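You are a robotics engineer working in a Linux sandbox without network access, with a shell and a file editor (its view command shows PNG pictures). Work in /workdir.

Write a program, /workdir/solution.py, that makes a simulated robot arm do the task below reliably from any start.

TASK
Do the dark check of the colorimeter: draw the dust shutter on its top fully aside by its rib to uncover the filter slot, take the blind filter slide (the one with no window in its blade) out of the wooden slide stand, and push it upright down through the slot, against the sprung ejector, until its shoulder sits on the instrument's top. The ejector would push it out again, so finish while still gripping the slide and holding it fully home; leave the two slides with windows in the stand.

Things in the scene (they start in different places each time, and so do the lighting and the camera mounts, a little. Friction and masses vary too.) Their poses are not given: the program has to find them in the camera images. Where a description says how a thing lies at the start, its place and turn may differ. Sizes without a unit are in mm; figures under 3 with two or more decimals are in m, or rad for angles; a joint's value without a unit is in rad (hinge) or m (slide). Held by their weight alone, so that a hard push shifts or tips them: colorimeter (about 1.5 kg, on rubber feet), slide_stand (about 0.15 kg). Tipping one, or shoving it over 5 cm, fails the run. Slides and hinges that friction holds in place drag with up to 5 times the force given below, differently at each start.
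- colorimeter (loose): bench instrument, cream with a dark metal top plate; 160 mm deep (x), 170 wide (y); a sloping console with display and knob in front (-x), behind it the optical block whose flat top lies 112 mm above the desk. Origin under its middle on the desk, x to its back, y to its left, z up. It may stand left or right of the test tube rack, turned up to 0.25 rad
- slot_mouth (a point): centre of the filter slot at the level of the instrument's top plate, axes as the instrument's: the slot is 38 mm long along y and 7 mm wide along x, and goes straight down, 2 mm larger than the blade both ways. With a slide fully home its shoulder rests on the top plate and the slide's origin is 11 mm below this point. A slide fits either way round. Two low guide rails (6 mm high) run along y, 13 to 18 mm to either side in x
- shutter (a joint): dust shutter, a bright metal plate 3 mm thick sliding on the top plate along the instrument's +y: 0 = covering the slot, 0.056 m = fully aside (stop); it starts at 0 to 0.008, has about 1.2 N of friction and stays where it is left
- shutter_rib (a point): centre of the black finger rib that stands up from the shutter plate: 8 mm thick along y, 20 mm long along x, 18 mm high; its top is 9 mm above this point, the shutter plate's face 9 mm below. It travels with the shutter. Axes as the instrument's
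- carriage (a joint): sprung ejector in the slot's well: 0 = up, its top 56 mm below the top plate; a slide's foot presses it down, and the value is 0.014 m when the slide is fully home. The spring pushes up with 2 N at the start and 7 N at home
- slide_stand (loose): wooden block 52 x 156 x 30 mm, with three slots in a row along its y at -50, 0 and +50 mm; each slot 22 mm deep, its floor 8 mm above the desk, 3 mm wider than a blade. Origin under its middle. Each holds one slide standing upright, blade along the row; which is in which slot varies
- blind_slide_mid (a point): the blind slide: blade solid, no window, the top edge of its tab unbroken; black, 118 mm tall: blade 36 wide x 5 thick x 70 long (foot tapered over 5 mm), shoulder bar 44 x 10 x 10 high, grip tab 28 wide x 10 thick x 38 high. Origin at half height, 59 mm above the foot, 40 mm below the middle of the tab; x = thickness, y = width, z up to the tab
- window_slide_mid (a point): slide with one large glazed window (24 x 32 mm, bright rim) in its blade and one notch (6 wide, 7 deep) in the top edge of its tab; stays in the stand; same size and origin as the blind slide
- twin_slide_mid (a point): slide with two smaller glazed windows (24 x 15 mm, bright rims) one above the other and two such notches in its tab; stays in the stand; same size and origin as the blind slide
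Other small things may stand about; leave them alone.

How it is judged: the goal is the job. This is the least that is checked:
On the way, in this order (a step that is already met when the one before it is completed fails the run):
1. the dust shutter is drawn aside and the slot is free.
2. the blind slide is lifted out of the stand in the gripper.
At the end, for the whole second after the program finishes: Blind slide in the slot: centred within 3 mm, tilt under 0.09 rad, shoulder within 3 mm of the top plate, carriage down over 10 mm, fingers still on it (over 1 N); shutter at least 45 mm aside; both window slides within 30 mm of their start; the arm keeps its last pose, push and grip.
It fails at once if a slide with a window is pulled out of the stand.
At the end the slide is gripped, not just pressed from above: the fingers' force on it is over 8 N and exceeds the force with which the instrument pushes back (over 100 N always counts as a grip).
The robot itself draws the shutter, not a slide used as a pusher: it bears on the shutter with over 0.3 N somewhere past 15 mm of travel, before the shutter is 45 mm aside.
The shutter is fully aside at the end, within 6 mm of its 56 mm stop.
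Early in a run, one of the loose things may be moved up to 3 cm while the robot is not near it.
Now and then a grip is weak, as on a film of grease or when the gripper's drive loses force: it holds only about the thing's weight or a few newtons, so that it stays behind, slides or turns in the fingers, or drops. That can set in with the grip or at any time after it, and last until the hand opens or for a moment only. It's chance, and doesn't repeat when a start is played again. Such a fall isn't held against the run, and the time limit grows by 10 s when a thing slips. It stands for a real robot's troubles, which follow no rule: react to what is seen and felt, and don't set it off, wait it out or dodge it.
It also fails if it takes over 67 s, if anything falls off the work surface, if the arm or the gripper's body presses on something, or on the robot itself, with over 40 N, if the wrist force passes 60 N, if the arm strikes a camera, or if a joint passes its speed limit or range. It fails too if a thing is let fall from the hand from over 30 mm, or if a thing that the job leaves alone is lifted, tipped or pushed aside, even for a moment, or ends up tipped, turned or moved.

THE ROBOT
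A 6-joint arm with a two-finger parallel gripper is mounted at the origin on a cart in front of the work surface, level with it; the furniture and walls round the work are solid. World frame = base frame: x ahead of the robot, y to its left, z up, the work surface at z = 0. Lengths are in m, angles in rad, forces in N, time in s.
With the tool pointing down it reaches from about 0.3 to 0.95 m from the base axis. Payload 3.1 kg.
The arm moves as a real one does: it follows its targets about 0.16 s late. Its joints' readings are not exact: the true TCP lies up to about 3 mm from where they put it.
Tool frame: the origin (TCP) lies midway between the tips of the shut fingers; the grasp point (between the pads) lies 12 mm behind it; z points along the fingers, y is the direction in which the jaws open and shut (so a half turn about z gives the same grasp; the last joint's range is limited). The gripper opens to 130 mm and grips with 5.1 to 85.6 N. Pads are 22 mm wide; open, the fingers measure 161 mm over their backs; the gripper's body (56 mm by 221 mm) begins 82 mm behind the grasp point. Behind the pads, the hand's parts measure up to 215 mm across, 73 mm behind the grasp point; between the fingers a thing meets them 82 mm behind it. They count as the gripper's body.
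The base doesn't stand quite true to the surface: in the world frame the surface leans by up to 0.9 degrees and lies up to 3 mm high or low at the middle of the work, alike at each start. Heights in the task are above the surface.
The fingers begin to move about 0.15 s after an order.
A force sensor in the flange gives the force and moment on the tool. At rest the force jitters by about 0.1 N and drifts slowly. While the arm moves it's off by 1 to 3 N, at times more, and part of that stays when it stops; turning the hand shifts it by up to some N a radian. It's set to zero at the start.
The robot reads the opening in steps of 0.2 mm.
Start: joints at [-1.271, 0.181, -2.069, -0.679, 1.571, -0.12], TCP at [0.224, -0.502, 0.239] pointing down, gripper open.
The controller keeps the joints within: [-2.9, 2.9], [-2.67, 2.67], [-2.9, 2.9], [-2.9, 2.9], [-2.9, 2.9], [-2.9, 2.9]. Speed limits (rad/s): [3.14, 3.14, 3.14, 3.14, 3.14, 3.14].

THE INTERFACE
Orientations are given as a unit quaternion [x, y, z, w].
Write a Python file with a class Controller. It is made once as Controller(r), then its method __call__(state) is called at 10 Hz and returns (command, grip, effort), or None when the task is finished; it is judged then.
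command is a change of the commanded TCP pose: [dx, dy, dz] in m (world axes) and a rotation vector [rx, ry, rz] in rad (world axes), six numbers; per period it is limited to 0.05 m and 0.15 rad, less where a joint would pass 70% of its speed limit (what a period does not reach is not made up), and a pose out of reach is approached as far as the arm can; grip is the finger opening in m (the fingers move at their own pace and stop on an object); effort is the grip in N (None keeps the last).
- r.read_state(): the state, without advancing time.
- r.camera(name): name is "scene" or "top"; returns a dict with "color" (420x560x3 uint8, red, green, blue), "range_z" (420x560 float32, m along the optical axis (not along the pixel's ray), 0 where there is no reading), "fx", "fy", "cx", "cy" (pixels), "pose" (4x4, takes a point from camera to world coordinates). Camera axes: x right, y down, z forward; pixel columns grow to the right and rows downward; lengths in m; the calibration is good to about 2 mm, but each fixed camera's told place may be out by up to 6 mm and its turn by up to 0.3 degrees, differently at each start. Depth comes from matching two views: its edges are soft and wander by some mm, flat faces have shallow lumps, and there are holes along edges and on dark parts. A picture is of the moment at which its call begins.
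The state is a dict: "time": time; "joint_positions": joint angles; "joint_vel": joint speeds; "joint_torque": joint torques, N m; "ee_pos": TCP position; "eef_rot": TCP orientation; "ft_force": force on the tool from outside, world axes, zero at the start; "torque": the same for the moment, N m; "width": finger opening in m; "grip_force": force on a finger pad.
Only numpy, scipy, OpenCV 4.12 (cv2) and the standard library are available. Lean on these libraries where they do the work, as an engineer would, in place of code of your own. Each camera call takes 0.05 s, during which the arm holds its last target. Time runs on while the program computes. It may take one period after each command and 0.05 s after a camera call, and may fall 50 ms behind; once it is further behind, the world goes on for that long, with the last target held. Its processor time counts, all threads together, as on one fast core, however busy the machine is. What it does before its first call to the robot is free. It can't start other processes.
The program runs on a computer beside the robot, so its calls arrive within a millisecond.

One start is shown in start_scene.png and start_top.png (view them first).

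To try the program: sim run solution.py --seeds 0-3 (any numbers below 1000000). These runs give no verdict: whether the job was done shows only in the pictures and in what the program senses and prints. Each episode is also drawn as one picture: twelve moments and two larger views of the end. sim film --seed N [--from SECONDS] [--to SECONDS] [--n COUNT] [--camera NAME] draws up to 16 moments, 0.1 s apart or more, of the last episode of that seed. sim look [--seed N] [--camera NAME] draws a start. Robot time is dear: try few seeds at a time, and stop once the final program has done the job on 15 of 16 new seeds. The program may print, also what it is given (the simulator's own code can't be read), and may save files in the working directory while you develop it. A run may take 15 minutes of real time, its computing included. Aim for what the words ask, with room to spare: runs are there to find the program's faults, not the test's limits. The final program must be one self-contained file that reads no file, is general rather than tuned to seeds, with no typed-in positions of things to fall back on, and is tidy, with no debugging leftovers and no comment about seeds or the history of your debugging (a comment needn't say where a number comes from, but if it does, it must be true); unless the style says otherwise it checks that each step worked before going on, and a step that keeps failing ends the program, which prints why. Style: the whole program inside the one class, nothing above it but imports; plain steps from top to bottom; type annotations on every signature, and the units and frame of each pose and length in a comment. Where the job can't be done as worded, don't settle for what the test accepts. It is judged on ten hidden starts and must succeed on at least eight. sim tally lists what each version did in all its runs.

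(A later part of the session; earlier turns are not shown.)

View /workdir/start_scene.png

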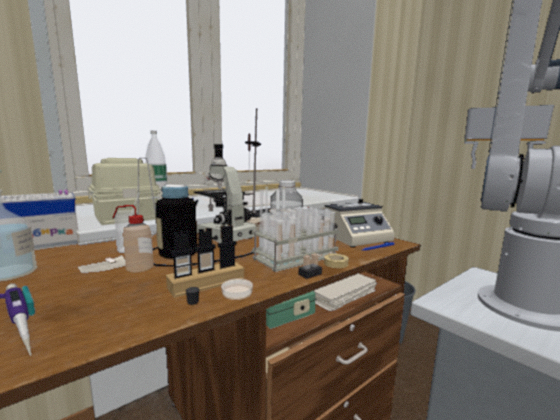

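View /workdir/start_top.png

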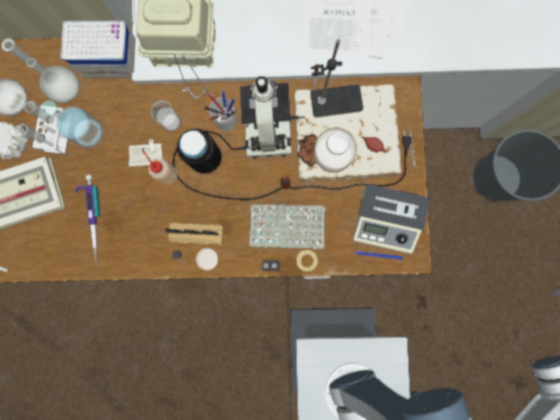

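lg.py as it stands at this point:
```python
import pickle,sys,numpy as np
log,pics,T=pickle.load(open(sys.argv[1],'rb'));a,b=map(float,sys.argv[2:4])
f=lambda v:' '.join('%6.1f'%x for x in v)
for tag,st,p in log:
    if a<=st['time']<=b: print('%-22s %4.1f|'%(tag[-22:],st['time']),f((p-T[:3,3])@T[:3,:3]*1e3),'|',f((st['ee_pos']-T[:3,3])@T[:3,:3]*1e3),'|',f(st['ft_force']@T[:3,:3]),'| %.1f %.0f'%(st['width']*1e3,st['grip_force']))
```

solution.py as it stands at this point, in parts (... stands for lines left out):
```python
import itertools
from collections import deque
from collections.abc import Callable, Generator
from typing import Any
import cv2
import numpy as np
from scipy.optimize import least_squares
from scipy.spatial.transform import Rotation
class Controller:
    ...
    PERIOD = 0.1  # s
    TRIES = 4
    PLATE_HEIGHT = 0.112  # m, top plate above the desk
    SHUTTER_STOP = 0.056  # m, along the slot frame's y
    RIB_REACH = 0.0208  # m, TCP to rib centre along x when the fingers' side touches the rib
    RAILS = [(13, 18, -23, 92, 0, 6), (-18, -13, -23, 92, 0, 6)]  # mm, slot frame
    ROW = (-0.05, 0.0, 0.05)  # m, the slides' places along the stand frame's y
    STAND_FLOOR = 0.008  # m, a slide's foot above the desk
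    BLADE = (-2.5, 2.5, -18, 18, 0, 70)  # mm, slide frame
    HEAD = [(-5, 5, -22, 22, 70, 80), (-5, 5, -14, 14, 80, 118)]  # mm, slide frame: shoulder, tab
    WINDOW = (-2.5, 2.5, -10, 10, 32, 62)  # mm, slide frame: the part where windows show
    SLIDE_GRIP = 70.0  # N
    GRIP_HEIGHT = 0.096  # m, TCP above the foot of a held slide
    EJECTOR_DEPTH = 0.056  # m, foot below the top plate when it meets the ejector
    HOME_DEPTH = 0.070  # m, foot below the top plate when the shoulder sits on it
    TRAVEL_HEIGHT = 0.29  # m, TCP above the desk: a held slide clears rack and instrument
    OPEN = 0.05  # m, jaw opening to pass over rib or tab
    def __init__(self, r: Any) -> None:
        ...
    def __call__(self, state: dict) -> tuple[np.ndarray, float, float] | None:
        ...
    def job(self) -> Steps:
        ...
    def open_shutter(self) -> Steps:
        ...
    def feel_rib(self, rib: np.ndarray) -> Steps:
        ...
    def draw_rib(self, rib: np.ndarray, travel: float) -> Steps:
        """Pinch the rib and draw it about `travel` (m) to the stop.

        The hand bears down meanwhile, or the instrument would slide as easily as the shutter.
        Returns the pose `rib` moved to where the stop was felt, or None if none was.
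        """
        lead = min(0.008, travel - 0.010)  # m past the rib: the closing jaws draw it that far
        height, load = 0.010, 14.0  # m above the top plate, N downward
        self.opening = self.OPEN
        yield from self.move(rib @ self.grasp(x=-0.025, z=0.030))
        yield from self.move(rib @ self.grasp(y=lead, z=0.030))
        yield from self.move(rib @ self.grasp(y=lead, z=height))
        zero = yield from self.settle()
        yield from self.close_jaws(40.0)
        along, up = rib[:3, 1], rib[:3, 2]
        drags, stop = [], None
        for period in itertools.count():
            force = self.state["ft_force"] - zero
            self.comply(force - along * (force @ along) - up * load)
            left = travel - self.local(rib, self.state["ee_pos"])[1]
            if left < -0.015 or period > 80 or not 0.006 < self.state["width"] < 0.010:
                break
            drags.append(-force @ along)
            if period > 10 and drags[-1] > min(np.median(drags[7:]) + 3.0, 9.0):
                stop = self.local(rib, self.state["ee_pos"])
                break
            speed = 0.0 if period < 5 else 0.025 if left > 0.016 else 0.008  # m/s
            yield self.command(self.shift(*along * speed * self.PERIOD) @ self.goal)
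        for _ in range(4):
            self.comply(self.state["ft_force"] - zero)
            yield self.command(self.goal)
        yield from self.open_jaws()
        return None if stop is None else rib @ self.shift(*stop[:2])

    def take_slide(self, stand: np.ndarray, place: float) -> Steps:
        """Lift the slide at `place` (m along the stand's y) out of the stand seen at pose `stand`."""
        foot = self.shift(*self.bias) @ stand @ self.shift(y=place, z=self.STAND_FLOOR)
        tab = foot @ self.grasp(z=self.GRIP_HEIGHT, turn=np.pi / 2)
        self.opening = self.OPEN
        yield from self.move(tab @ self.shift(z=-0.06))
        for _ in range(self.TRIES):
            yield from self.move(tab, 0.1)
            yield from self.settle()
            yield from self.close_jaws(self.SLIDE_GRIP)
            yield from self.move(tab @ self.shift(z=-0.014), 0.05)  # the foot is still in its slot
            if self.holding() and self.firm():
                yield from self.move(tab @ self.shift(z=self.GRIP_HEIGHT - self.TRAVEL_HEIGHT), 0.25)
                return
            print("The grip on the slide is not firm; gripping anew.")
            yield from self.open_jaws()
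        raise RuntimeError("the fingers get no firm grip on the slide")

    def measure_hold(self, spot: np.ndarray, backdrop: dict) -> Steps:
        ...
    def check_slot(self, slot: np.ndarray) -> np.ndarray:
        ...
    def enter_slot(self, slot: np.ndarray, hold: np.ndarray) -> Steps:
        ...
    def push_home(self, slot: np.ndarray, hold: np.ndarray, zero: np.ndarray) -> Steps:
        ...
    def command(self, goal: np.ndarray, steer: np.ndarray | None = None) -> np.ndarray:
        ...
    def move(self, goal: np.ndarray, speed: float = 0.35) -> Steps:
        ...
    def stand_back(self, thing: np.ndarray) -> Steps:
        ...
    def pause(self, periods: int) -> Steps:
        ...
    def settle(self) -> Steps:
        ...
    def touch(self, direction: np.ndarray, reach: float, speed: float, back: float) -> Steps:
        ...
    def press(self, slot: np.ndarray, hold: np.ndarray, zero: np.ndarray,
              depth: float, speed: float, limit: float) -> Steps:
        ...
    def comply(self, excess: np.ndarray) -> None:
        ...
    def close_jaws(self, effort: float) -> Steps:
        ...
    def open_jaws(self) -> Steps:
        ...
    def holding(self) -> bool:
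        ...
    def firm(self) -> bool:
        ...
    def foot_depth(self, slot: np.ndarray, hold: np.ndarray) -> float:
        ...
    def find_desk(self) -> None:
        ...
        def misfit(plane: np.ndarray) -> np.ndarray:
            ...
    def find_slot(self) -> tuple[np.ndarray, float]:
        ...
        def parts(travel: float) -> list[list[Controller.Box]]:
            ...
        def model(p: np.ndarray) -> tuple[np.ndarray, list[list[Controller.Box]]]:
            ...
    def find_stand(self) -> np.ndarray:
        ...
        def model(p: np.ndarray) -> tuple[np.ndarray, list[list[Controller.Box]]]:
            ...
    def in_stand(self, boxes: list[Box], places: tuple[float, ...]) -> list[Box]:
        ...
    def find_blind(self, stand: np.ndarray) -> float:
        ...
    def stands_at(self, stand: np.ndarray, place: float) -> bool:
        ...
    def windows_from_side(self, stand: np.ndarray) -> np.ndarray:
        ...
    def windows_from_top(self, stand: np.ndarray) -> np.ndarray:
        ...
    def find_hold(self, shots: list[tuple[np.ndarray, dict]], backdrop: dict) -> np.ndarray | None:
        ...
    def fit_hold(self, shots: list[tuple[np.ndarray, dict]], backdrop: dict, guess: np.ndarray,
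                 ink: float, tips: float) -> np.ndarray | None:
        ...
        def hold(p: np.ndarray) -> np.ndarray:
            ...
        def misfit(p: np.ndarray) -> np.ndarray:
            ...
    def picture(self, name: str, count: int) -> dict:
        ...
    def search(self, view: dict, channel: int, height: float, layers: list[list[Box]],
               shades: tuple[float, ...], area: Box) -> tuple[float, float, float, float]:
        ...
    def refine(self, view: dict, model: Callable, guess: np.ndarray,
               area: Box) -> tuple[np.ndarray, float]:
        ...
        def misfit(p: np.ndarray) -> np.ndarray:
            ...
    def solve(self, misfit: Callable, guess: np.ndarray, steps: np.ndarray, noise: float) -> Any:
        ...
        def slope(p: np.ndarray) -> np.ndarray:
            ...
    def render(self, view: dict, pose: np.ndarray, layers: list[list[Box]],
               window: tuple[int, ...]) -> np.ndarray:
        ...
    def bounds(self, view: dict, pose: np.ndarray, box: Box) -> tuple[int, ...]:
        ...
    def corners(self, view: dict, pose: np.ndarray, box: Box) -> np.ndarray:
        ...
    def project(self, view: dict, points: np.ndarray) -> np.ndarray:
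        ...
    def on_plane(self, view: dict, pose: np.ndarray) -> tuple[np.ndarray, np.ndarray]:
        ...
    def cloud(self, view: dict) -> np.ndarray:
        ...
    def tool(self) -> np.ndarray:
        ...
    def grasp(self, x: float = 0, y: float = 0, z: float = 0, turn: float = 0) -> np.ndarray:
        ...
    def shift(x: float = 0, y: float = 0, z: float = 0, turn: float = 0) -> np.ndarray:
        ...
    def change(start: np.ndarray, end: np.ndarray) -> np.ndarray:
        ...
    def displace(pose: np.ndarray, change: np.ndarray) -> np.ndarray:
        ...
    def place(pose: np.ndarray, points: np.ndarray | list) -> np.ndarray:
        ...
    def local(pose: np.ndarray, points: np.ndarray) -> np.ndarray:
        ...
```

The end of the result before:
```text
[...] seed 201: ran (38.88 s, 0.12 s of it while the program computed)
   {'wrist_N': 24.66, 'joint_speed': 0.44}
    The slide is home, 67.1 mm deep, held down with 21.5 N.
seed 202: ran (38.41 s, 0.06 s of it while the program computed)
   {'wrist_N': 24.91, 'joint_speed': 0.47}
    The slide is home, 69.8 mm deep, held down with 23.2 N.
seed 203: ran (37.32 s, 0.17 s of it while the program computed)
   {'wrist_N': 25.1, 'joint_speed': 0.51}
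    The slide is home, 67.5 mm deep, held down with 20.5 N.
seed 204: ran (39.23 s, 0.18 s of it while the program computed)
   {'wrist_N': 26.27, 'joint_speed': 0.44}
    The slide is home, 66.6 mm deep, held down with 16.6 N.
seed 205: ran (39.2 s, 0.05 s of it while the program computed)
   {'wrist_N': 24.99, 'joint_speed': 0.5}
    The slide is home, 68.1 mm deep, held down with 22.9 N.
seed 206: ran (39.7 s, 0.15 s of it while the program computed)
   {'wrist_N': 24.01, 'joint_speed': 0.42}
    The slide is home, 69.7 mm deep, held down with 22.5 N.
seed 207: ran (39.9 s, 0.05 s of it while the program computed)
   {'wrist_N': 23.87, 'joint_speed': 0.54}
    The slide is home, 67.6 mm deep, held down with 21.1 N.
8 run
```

```bash
cd /workdir; sim run solution.py --seeds 208-215 > r3.log; grep -v "drawn\|printed" r3.log | sed 's/peaks (.*limit)://'; python3 - <<'E'
import re,cv2,numpy as np
F=re.findall(r'picture: (\S+)',open('r2.log').read()+open('r3.log').read());T=[]
for f in F:
    I=cv2.imread(f)[675+175:675+325,600+140:600+440];I=(255*(I/255)**.7).astype(np.uint8);I=cv2.resize(I,None,fx=1.65,fy=1.65,interpolation=cv2.INTER_CUBIC);cv2.putText(I,f[-7:-4],(0,20),0,.6,(0,0,255),2);T.append(I)
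cv2.imwrite('a.png',np.vstack([np.hstack(T[i:i+4]) for i in range(0,16,4)]))
T=[cv2.resize(cv2.imread(f)[675+150:675+310,130:470],None,fx=1.45,fy=1.45,interpolation=cv2.INTER_CUBIC) for f in F]
cv2.imwrite('b.png',np.vstack([np.hstack(T[i:i+4]) for i in range(0,16,4)]))
E
```

View /workdir/a.png

View /workdir/b.png

```text
seed 208: ran (39.68 s, 0.23 s of it while the program computed)
   {'wrist_N': 23.72, 'joint_speed': 0.43}
    The slide is home, 67.2 mm deep, held down with 19.1 N.
seed 209: ran (41.79 s, 0.14 s of it while the program computed)
   {'wrist_N': 24.73, 'joint_speed': 0.4}
    The slide is home, 68.0 mm deep, held down with 22.2 N.
seed 210: ran (42.09 s, 0.14 s of it while the program computed)
   {'wrist_N': 23.86, 'joint_speed': 0.38}
    The slide is home, 67.6 mm deep, held down with 21.8 N.
seed 211: ran (39.89 s, 0.14 s of it while the program computed)
   {'wrist_N': 23.52, 'joint_speed': 0.45}
    The slide is home, 68.7 mm deep, held down with 18.7 N.
seed 212: ran (41.27 s, 0.12 s of it while the program computed)
   {'wrist_N': 24.11, 'joint_speed': 0.37}
    The slide is home, 68.7 mm deep, held down with 23.2 N.
seed 213: ran (41.13 s, 0.07 s of it while the program computed)
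   {'wrist_N': 23.53, 'joint_speed': 0.41}
    The slide is home, 68.4 mm deep, held down with 22.9 N.
seed 214: ran (39.38 s, 0.13 s of it while the program computed)
   {'wrist_N': 23.06, 'joint_speed': 0.51}
    The slide is home, 67.5 mm deep, held down with 22.5 N.
seed 215: ran (38.45 s, 0.2 s of it while the program computed)
   {'wrist_N': 22.62, 'joint_speed': 0.46}
    The slide is home, 67.4 mm deep, held down with 17.2 N.
8 run
```

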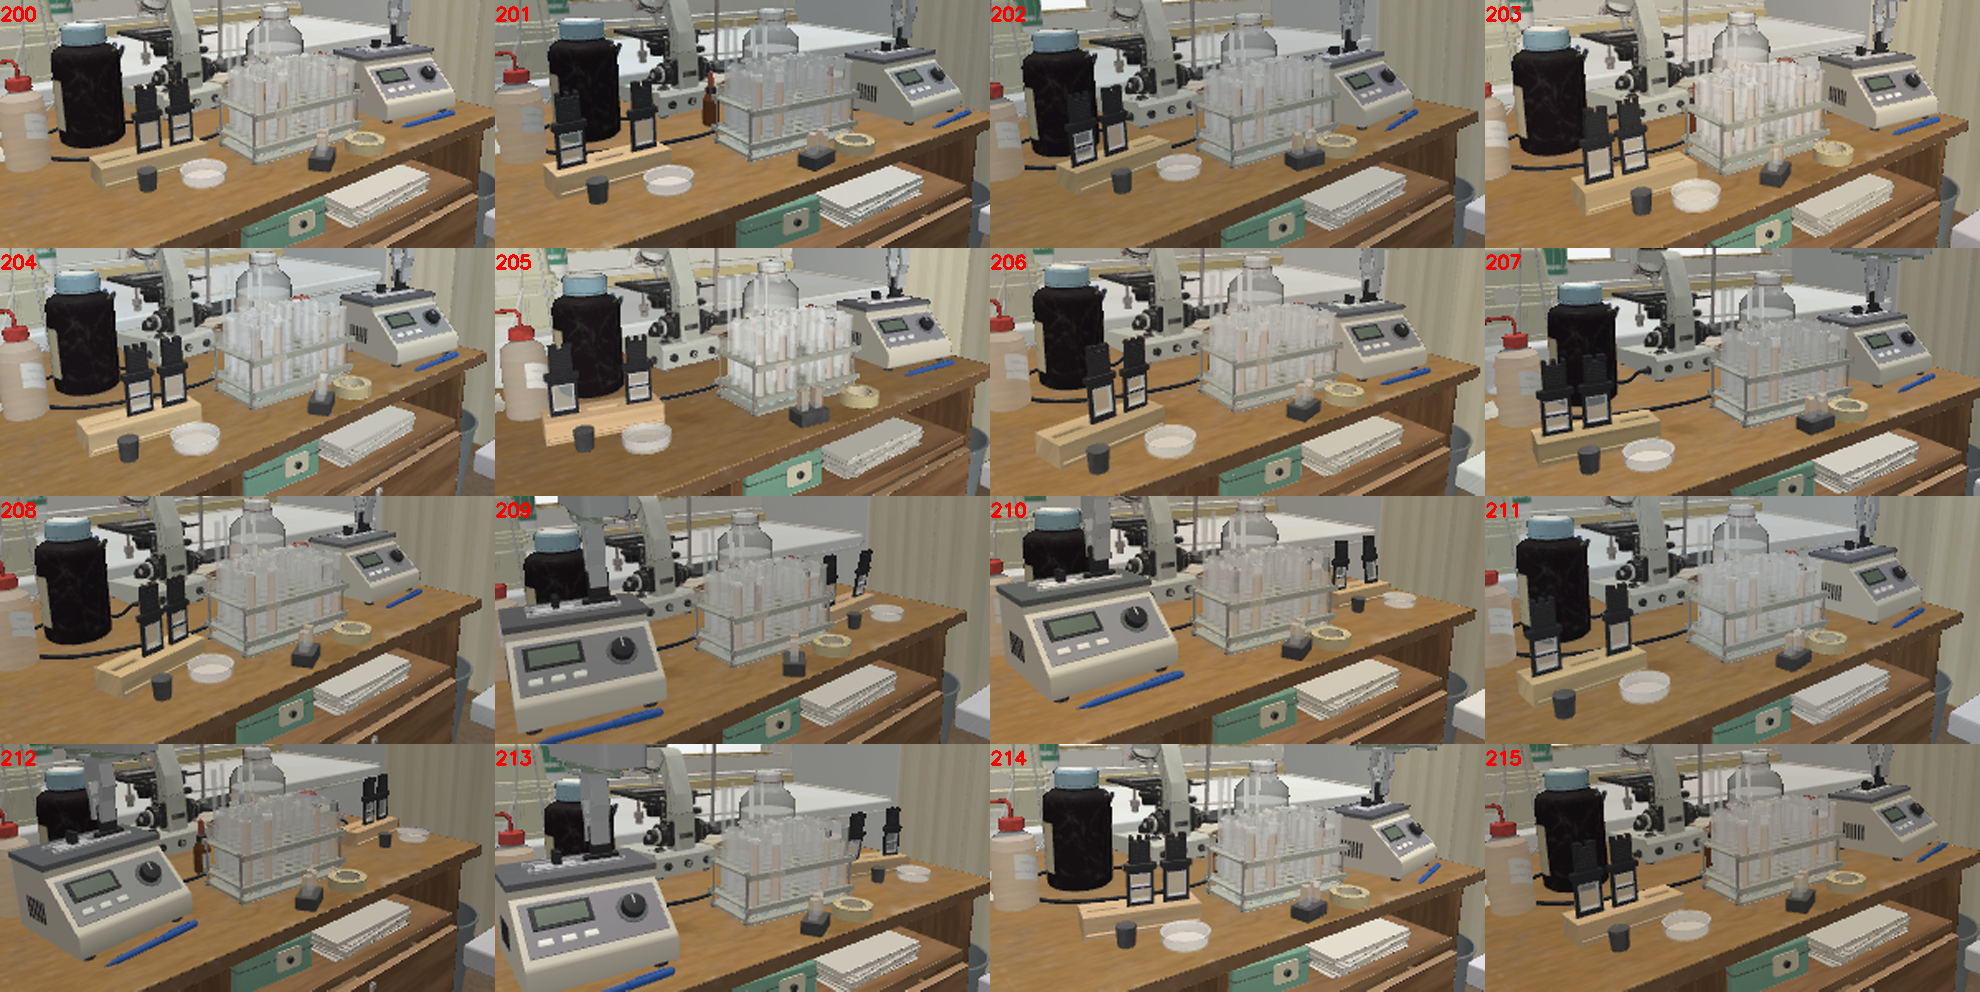

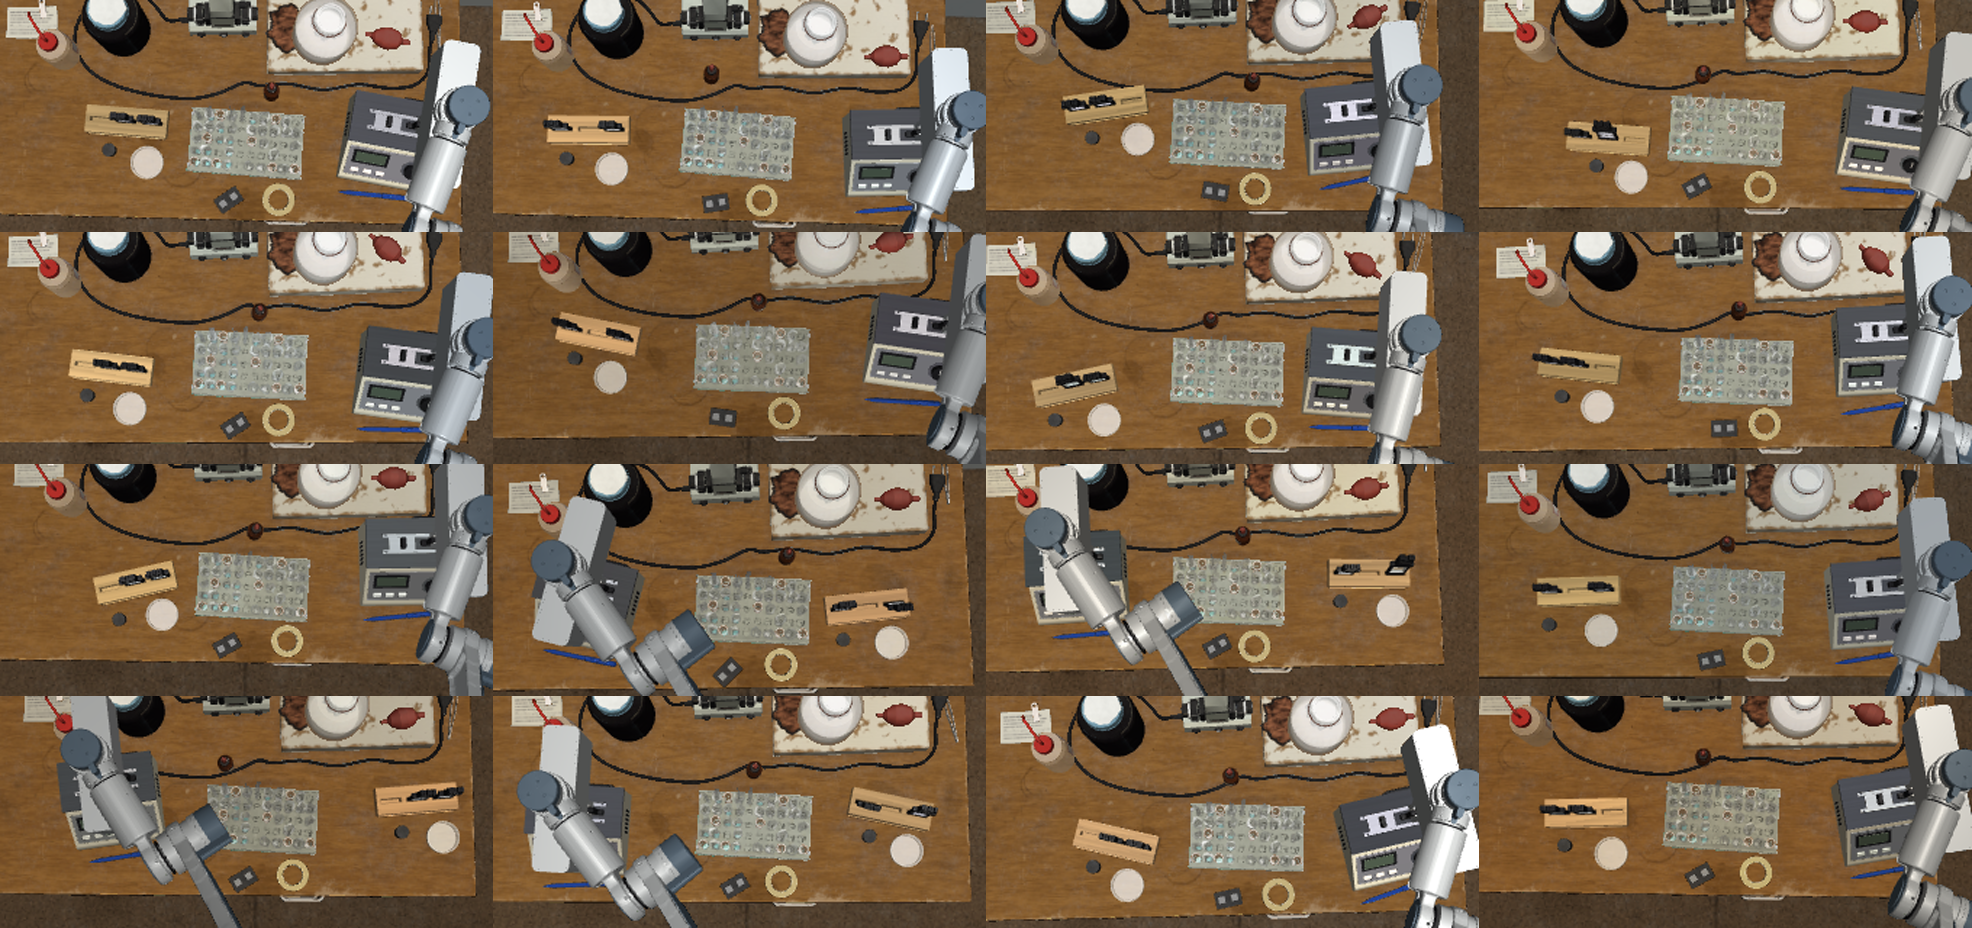

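```bash
cd /workdir; sim film --seed 210 --from 22 --to 29 --n 12 --camera top; sim film --seed 203 --from 0 --to 27 --n 12 --camera top; sim look --seed 210 --camera top;  sim look --seed 203 --camera top
```

```text
picture: /workdir/pics/part_1_210.png
picture: /workdir/pics/part_2_203.png
picture: /workdir/pics/look_1.png
picture: /workdir/pics/look_2.png
```

View /workdir/pics/part_1_210.png

View /workdir/pics/part_2_203.png

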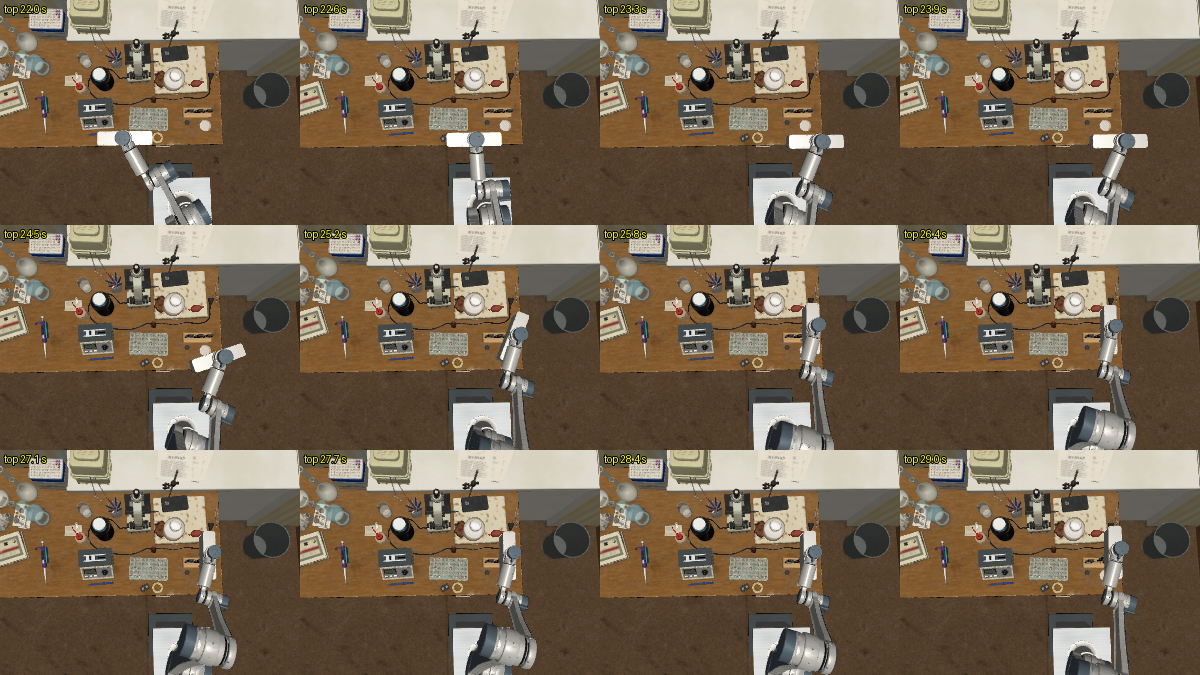

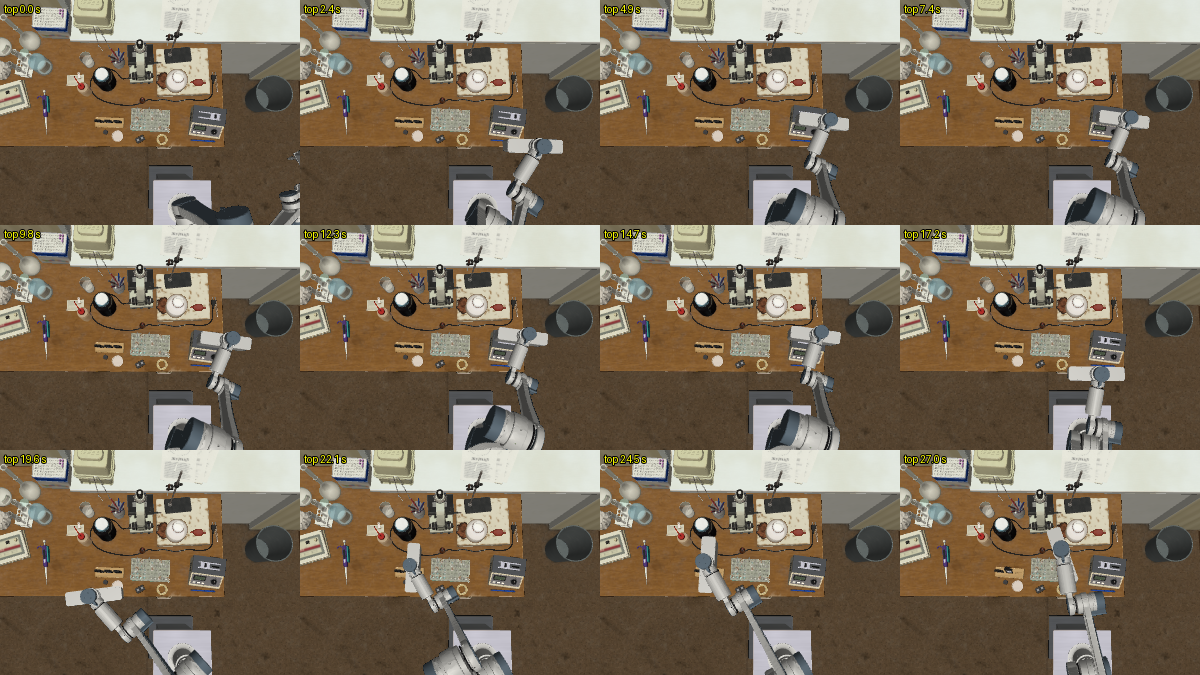

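```bash
cd /workdir; sim tally | tail -25; mkdir -p scratch; mv d *.log o1 o2 o3 a.png b.png scratch/ 2>/dev/null; for f in *.py; do [ $f != solution.py ] && mv $f scratch/; done; rm -rf __pycache__; python3 - <<'E'
import ast
t=ast.parse(open('solution.py').read())
print([type(n).__name__ for n in t.body])
print([f.name for f in ast.walk(t) if isinstance(f,ast.FunctionDef) and (f.returns is None or any(a.annotation is None and a.arg!='self' for a in f.args.args))])
E
ls
```

```text
version 1, cap.py: 6 runs, on seeds 0-5; peak wrist force 0 N, highest fall 0 mm, largest shift of a thing to be left alone 0 mm
version 2, exp.py: 2 runs, on seeds 0-1; peak wrist force 19 N, highest fall 0 mm, largest shift of a thing to be left alone 1 mm
version 3, dev.py: 2 runs, on seeds 2-3; peak wrist force 34 N, highest fall 0 mm, largest shift of a thing to be left alone 20 mm
version 4, dev.py: 4 runs, on seeds 2-5; peak wrist force 29 N, highest fall 1 mm, largest shift of a thing to be left alone 16 mm
version 5, dev.py: 6 runs, on seeds 6-11; peak wrist force 26 N, highest fall 1 mm, largest shift of a thing to be left alone 18 mm
version 6, cap.py: 40 runs, on seeds 100-139; peak wrist force 0 N, highest fall 0 mm, largest shift of a thing to be left alone 2 mm
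version 7, dev.py: 12 runs, on seeds 12-23; peak wrist force 28 N, highest fall 0 mm, largest shift of a thing to be left alone 17 mm
version 8, f_miss.py: 1 runs, on seeds 30; peak wrist force 25 N, highest fall 0 mm, largest shift of a thing to be left alone 1 mm
version 9, f_turn.py: 1 runs, on seeds 31; peak wrist force 24 N, highest fall 0 mm, largest shift of a thing to be left alone 17 mm
version 10, f_behind.py: 1 runs, on seeds 32; peak wrist force 23 N, highest fall 0 mm, largest shift of a thing to be left alone 1 mm
version 11, f_plate.py: 1 runs, on seeds 33; peak wrist force 21 N, highest fall 6 mm, largest shift of a thing to be left alone 2 mm
version 12, solution.py as it stands: 16 runs, on seeds 200-215; peak wrist force 26 N, highest fall 0 mm, largest shift of a thing to be left alone 21 mm
['Import', 'ImportFrom', 'ImportFrom', 'ImportFrom', 'Import', 'Import', 'ImportFrom', 'ImportFrom', 'ClassDef']
[]
pics
scratch
solution.py
start_scene.png
start_top.png
```

```bash
cd /workdir; mv scratch/d .; cp solution.py scratch/sol_v12.py; python3 - <<'E'
s=open('solution.py').read()
def rep(a,b):
    global s
    assert s.count(a)==1,(s.count(a),a)
    s=s.replace(a,b)
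rep('''        """Lift the slide at `place` (m along the stand's y) out of the stand seen at pose `stand`."""
''','''        """Lift the slide at `place` (m along the stand's y) out of the stand seen at pose `stand`.

        Its neighbours balance on narrow feet, so the stand must not be jolted: the jaws ease
        shut, slowest where they set the slide upright, and the foot leaves its slot slowly.
        """
''')
rep('''            yield from self.settle()
            yield from self.close_jaws(self.SLIDE_GRIP)
            yield from self.move(tab @ self.shift(z=-0.014), 0.05)  # the foot is still in its slot
            if self.holding() and self.firm():
''','''            self.opening = 0.024
            yield from self.settle()
            for opening in np.r_[0.023:0.012:-0.001, 0.012:0.0094:-0.00013]:  # m
                self.opening = opening
                yield from self.pause(1)
            yield from self.close_jaws(self.SLIDE_GRIP)
            yield from self.move(tab @ self.shift(z=-0.016), 0.012)  # the foot is still in its slot
            if self.holding() and self.firm():
                yield from self.move(tab @ self.shift(z=-0.026), 0.025)
''')
open('solution.py','w').write(s)
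E
cat solution.py scratch/tail.py > dev.py; for s in 203 210 9; do sim run dev.py --seeds $s; done > r4.log; grep -v "drawn\|printed\|slot \[\|side" r4.log | sed 's/peaks (.*limit)://'; sim tally | tail -1; f=$(grep -o '/workdir/d/r_[0-9]*.pkl' r4.log | head -1); python3 scratch/lg.py $f 21.5 30 | cut -c8-
```

```text
seed 203: ran (42.46 s, 0.06 s of it while the program computed)
   {'wrist_N': 25.05, 'joint_speed': 0.5}
    16.0 stand [0.4621 0.4106 0.0047] -0.033 bias [  3.8 -10.8  -3.1]
    18.8 stand [0.4621 0.4107 0.0047] -0.033 bias [  3.8 -10.8  -3.1]
    33.1 hold [  3.8 -94.2  12.4]
    The slide is home, 67.5 mm deep, held down with 20.8 N.
    /workdir/d/r_4214544.pkl end 41.2
1 run
seed 210: ran (47.51 s, 0.21 s of it while the program computed)
   {'wrist_N': 23.91, 'joint_speed': 0.38}
    21.0 stand [ 0.5127 -0.1086 -0.0044] -0.023 bias [ 0.4 11.5  8.6]
    23.6 stand [ 0.5127 -0.1086 -0.0044] -0.024 bias [ 0.4 11.5  8.6]
    38.1 hold [  1.5 -96.8  13.5]
    The slide is home, 67.7 mm deep, held down with 20.6 N.
    /workdir/d/r_8410100.pkl end 46.2
1 run
seed 9: ran (45.42 s, 0.22 s of it while the program computed)
   {'wrist_N': 21.48, 'joint_speed': 0.38}
    19.0 stand [ 0.5438 -0.0772  0.0043] 0.207 bias [-2.6  0.5 -2.9]
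    21.4 stand [ 0.5438 -0.0772  0.0043] 0.207 bias [-2.6  0.5 -2.9]
    36.0 hold [ -5.1 -97.3   2.7]
    The slide is home, 68.8 mm deep, held down with 20.5 N.
    /workdir/d/r_3735168.pkl end 44.1
1 run
The program as it stands hasn't run.
ide/move        21.5|  -93.1  507.2   -0.4 |  -93.2  508.5   21.7 |    4.5    2.7   -0.9 | 50.1 0
ide/move        21.6|  -93.1  507.2   -5.9 |  -93.2  508.1   12.0 |    4.3    1.7   -0.4 | 50.1 0
ide/move        21.7|  -93.1  507.2   -8.0 |  -93.1  507.8    3.5 |    5.0    2.4    0.3 | 50.1 0
de/settle/pause 21.8|  -93.1  507.2   -8.0 |  -93.1  507.6   -3.0 |    5.1    2.3    0.3 | 50.1 0
de/settle/pause 21.9|  -93.1  507.2   -8.0 |  -93.1  507.6   -6.5 |    5.4    3.7   -0.5 | 50.1 0
de/settle/pause 22.0|  -93.1  507.2   -8.0 |  -93.0  507.7   -7.6 |    5.0    3.1    0.3 | 43.5 0
ide/settle      22.1|  -93.1  507.2   -8.0 |  -93.0  507.8   -7.9 |    5.3    3.1   -0.1 | 27.0 0
ide/settle      22.2|  -93.1  507.2   -8.0 |  -93.0  507.8   -7.9 |    5.3    3.2    0.2 | 24.4 0
ide/settle      22.3|  -93.1  507.2   -8.0 |  -92.9  507.6   -8.0 |    4.9    3.5    0.3 | 24.1 0
ide/settle      22.4|  -93.1  507.2   -8.0 |  -92.6  507.0   -8.1 |    5.6    3.0    0.2 | 24.1 0
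ide/pause       22.5|  -93.1  507.2   -8.0 |  -92.7  506.8   -8.2 |    5.2    2.9   -0.1 | 24.1 0
ide/pause       22.6|  -93.1  507.2   -8.0 |  -92.9  507.0   -8.2 |    5.2    3.3   -0.1 | 24.1 0
ide/pause       22.7|  -93.1  507.2   -8.0 |  -93.1  507.1   -8.2 |    5.3    3.2    0.0 | 23.3 0
ide/pause       22.8|  -93.1  507.2   -8.0 |  -93.3  507.3   -8.2 |    5.3    3.3    0.2 | 22.3 0
ide/pause       22.9|  -93.1  507.2   -8.0 |  -93.4  507.3   -8.2 |    4.9    3.2   -0.1 | 21.3 0
ide/pause       23.0|  -93.1  507.2   -8.0 |  -93.4  507.4   -8.2 |    5.2    3.1   -0.2 | 20.4 0
ide/pause       23.1|  -93.1  507.2   -8.0 |  -93.4  507.4   -8.2 |    5.2    3.2   -0.0 | 19.4 0
ide/pause       23.2|  -93.1  507.2   -8.0 |  -93.4  507.4   -8.2 |    5.1    3.3   -0.1 | 18.4 0
ide/pause       23.3|  -93.1  507.2   -8.0 |  -93.4  507.4   -8.2 |    5.4    3.1    0.2 | 17.5 0
ide/pause       23.4|  -93.1  507.2   -8.0 |  -93.4  507.4   -8.2 |    5.0    3.4   -0.1 | 16.5 0
ide/pause       23.5|  -93.1  507.2   -8.0 |  -93.4  507.4   -8.2 |    5.3    3.3   -0.0 | 15.3 0
ide/pause       23.6|  -93.1  507.2   -8.0 |  -93.4  507.4   -8.2 |    5.2    3.2   -0.0 | 14.4 0
ide/pause       23.7|  -93.1  507.2   -8.0 |  -93.4  507.4   -8.2 |    5.2    3.1   -0.2 | 13.4 0
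ide/pause       23.8|  -93.1  507.2   -8.0 |  -93.4  507.4   -8.2 |    5.2    3.0   -0.1 | 12.4 0
ide/pause       23.9|  -93.1  507.2   -8.0 |  -93.4  507.4   -8.2 |    5.1    3.3    0.0 | 12.0 0
ide/pause       24.0|  -93.1  507.2   -8.0 |  -93.4  507.4   -8.2 |    5.1    3.4   -0.1 | 11.8 0
ide/pause       24.1|  -93.1  507.2   -8.0 |  -93.4  507.4   -8.2 |    5.3    3.3    0.1 | 11.6 0
ide/pause       24.2|  -93.1  507.2   -8.0 |  -93.4  507.4   -8.2 |    5.3    3.2   -0.1 | 11.4 0
ide/pause       24.3|  -93.1  507.2   -8.0 |  -93.4  507.4   -8.2 |    5.3    3.4   -0.1 | 11.4 0
ide/pause       24.4|  -93.1  507.2   -8.0 |  -93.4  507.4   -8.2 |    5.4    3.1   -0.0 | 11.3 0
ide/pause       24.5|  -93.1  507.2   -8.0 |  -93.4  507.4   -8.2 |    5.1    3.3    0.2 | 11.1 0
ide/pause       24.6|  -93.1  507.2   -8.0 |  -93.4  507.4   -8.2 |    5.2    3.2   -0.0 | 11.1 0
ide/pause       24.7|  -93.1  507.2   -8.0 |  -93.4  507.4   -8.2 |    5.2    3.0    0.0 | 10.9 0
ide/pause       24.8|  -93.1  507.2   -8.0 |  -93.4  507.4   -8.2 |    5.1    3.4    0.1 | 10.7 0
ide/pause       24.9|  -93.1  507.2   -8.0 |  -93.4  507.4   -8.2 |    5.1    3.1    0.1 | 10.7 0
ide/pause       25.0|  -93.1  507.2   -8.0 |  -93.4  507.4   -8.2 |    5.1    3.2   -0.1 | 10.5 0
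ide/pause       25.1|  -93.1  507.2   -8.0 |  -93.4  507.4   -8.2 |    5.1    3.5    0.0 | 10.3 1
ide/pause       25.2|  -93.1  507.2   -8.0 |  -93.4  507.4   -8.2 |    5.4    3.3   -0.1 | 10.3 1
ide/pause       25.3|  -93.1  507.2   -8.0 |  -93.4  507.4   -8.2 |    5.7    3.4   -0.4 | 10.1 3
ide/pause       25.4|  -93.1  507.2   -8.0 |  -93.4  507.4   -8.2 |    5.7    3.4   -0.3 | 10.1 6
ide/pause       25.5|  -93.1  507.2   -8.0 |  -93.4  507.4   -8.2 |    5.4    3.3    0.2 | 10.1 9
lose_jaws/pause 25.6|  -93.1  507.2   -8.0 |  -93.4  507.4   -8.2 |    5.7    3.2   -0.2 | 9.9 13
lose_jaws/pause 25.7|  -93.1  507.2   -8.0 |  -93.4  507.4   -8.2 |    5.7    3.3   -0.2 | 9.9 17
lose_jaws/pause 25.8|  -93.1  507.2   -8.0 |  -93.4  507.4   -8.2 |    5.3    3.2   -0.1 | 9.7 70
lose_jaws/pause 25.9|  -93.1  507.2   -8.0 |  -93.4  507.4   -8.2 |    5.4    3.1    0.2 | 9.7 70
lose_jaws/pause 26.0|  -93.1  507.2   -8.0 |  -93.4  507.4   -8.2 |    5.2    3.3   -0.1 | 9.7 70
ide/move        26.1|  -93.1  507.2   -7.9 |  -93.4  507.4   -8.2 |    5.2    3.1    0.3 | 9.7 70
ide/move        26.2|  -93.1  507.2   -7.6 |  -93.4  507.4   -8.2 |    4.9    3.1    0.2 | 9.7 70
ide/move        26.3|  -93.1  507.2   -7.1 |  -93.4  507.4   -8.2 |    5.1    2.7    0.3 | 9.7 70
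ide/move        26.4|  -93.1  507.2   -6.5 |  -93.4  507.4   -8.2 |    5.1    2.9   -0.0 | 9.7 70
ide/move        26.5|  -93.1  507.2   -5.7 |  -93.4  507.4   -8.2 |    5.2    2.9    0.0 | 9.7 70
ide/move        26.6|  -93.1  507.2   -4.8 |  -93.5  507.2   -8.2 |    5.9    3.7   -0.5 | 9.7 70
ide/move        26.7|  -93.1  507.2   -3.9 |  -94.0  506.8   -7.8 |    5.5    3.4   -0.9 | 9.7 70
ide/move        26.8|  -93.1  507.2   -2.8 |  -94.3  506.6   -6.9 |    4.9    3.4   -0.5 | 9.7 70
ide/move        26.9|  -93.1  507.2   -1.7 |  -94.3  506.7   -5.6 |    5.0    3.0   -0.5 | 9.7 70
ide/move        27.0|  -93.1  507.2   -0.6 |  -94.0  506.9   -4.1 |    5.4    3.2   -0.5 | 9.7 70
ide/move        27.1|  -93.1  507.2    0.6 |  -93.7  507.1   -2.8 |    4.6    2.8   -1.1 | 9.7 70
ide/move        27.2|  -93.1  507.2    1.7 |  -93.6  507.2   -1.5 |    5.3    3.4   -0.6 | 9.7 70
ide/move        27.3|  -93.1  507.2    2.8 |  -93.5  507.3   -0.3 |    5.6    3.1   -0.8 | 9.7 70
ide/move        27.4|  -93.1  507.2    3.9 |  -93.5  507.3    0.9 |    5.3    3.1   -0.7 | 9.7 70
ide/move        27.5|  -93.1  507.2    4.8 |  -93.5  507.4    2.0 |    5.6    2.8   -0.6 | 9.7 70
ide/move        27.6|  -93.1  507.2    5.7 |  -93.5  507.4    3.1 |    5.1    2.6   -0.7 | 9.7 70
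ide/move        27.7|  -93.1  507.2    6.5 |  -93.5  507.4    4.1 |    5.1    2.8   -0.7 | 9.7 70
ide/move        27.8|  -93.1  507.2    7.1 |  -93.5  507.4    5.1 |    5.4    2.9   -1.0 | 9.7 70
ide/move        27.9|  -93.1  507.2    7.6 |  -93.5  507.4    5.9 |    5.1    3.1   -0.5 | 9.7 70
ide/move        28.0|  -93.1  507.2    7.9 |  -93.5  507.4    6.6 |    5.3    3.4   -0.4 | 9.7 70
ide/move        28.1|  -93.1  507.2    8.0 |  -93.5  507.4    7.1 |    5.5    2.9   -0.8 | 9.7 70
ide/move        28.2|  -93.1  507.2    8.7 |  -93.5  507.4    7.5 |    4.9    3.2   -0.7 | 9.7 70
ide/move        28.3|  -93.1  507.2   10.6 |  -93.5  507.4    7.7 |    5.1    3.2   -0.6 | 9.7 70
ide/move        28.4|  -93.1  507.2   13.0 |  -93.5  507.4    8.3 |    4.9    3.3   -0.8 | 9.7 70
ide/move        28.5|  -93.1  507.2   15.4 |  -93.5  507.4    9.7 |    5.4    3.0   -1.3 | 9.7 70
ide/move        28.6|  -93.1  507.2   17.3 |  -93.5  507.5   11.8 |    5.2    3.5   -0.9 | 9.7 70
ide/move        28.7|  -93.1  507.2   18.0 |  -93.5  507.5   14.1 |    5.6    3.7   -0.7 | 9.7 70
ide/move        28.8|  -93.1  507.2   21.9 |  -93.5  507.6   16.1 |    5.0    3.1   -0.9 | 9.7 70
ide/move        28.9|  -93.1  507.2   32.6 |  -93.6  507.5   17.5 |    5.4    2.8   -1.2 | 9.7 70
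ide/move        29.0|  -93.1  507.2   48.7 |  -93.8  507.3   20.4 |    4.9    2.7   -1.4 | 9.7 70
ide/move        29.1|  -93.1  507.2   68.5 |  -93.9  507.3   28.3 |    4.9    2.4   -1.6 | 9.7 70
ide/move        29.2|  -93.1  507.2   90.6 |  -93.7  507.5   41.6 |    4.5    4.6    0.6 | 9.7 70
ide/move        29.3|  -93.1  507.2  113.4 |  -93.6  507.8   59.2 |    3.5    3.6   -0.3 | 9.7 70
ide/move        29.4|  -93.1  507.2  135.5 |  -93.5  507.9   79.8 |    5.1    4.8    0.5 | 9.7 70
ide/move        29.5|  -93.1  507.2  155.3 |  -93.3  508.0  102.0 |    4.0    4.2   -0.8 | 9.7 70
ide/move        29.6|  -93.1  507.2  171.4 |  -93.3  508.1  124.2 |    4.4    2.1   -1.1 | 9.7 70
ide/move        29.7|  -93.1  507.2  182.1 |  -93.3  508.1  144.9 |    4.1    4.8   -0.3 | 9.7 70
ide/move        29.8|  -93.1  507.2  186.0 |  -93.3  508.0  162.6 |    5.9    3.9   -0.0 | 9.7 70
_hold/move      29.9|  -92.1  502.0  185.9 |  -93.4  508.0  175.7 |    4.3    4.0    0.8 | 9.7 70
_hold/move      30.0|  -89.5  487.7  185.6 |  -93.8  507.8  182.8 |    4.7    3.0    0.5 | 9.7 70
```

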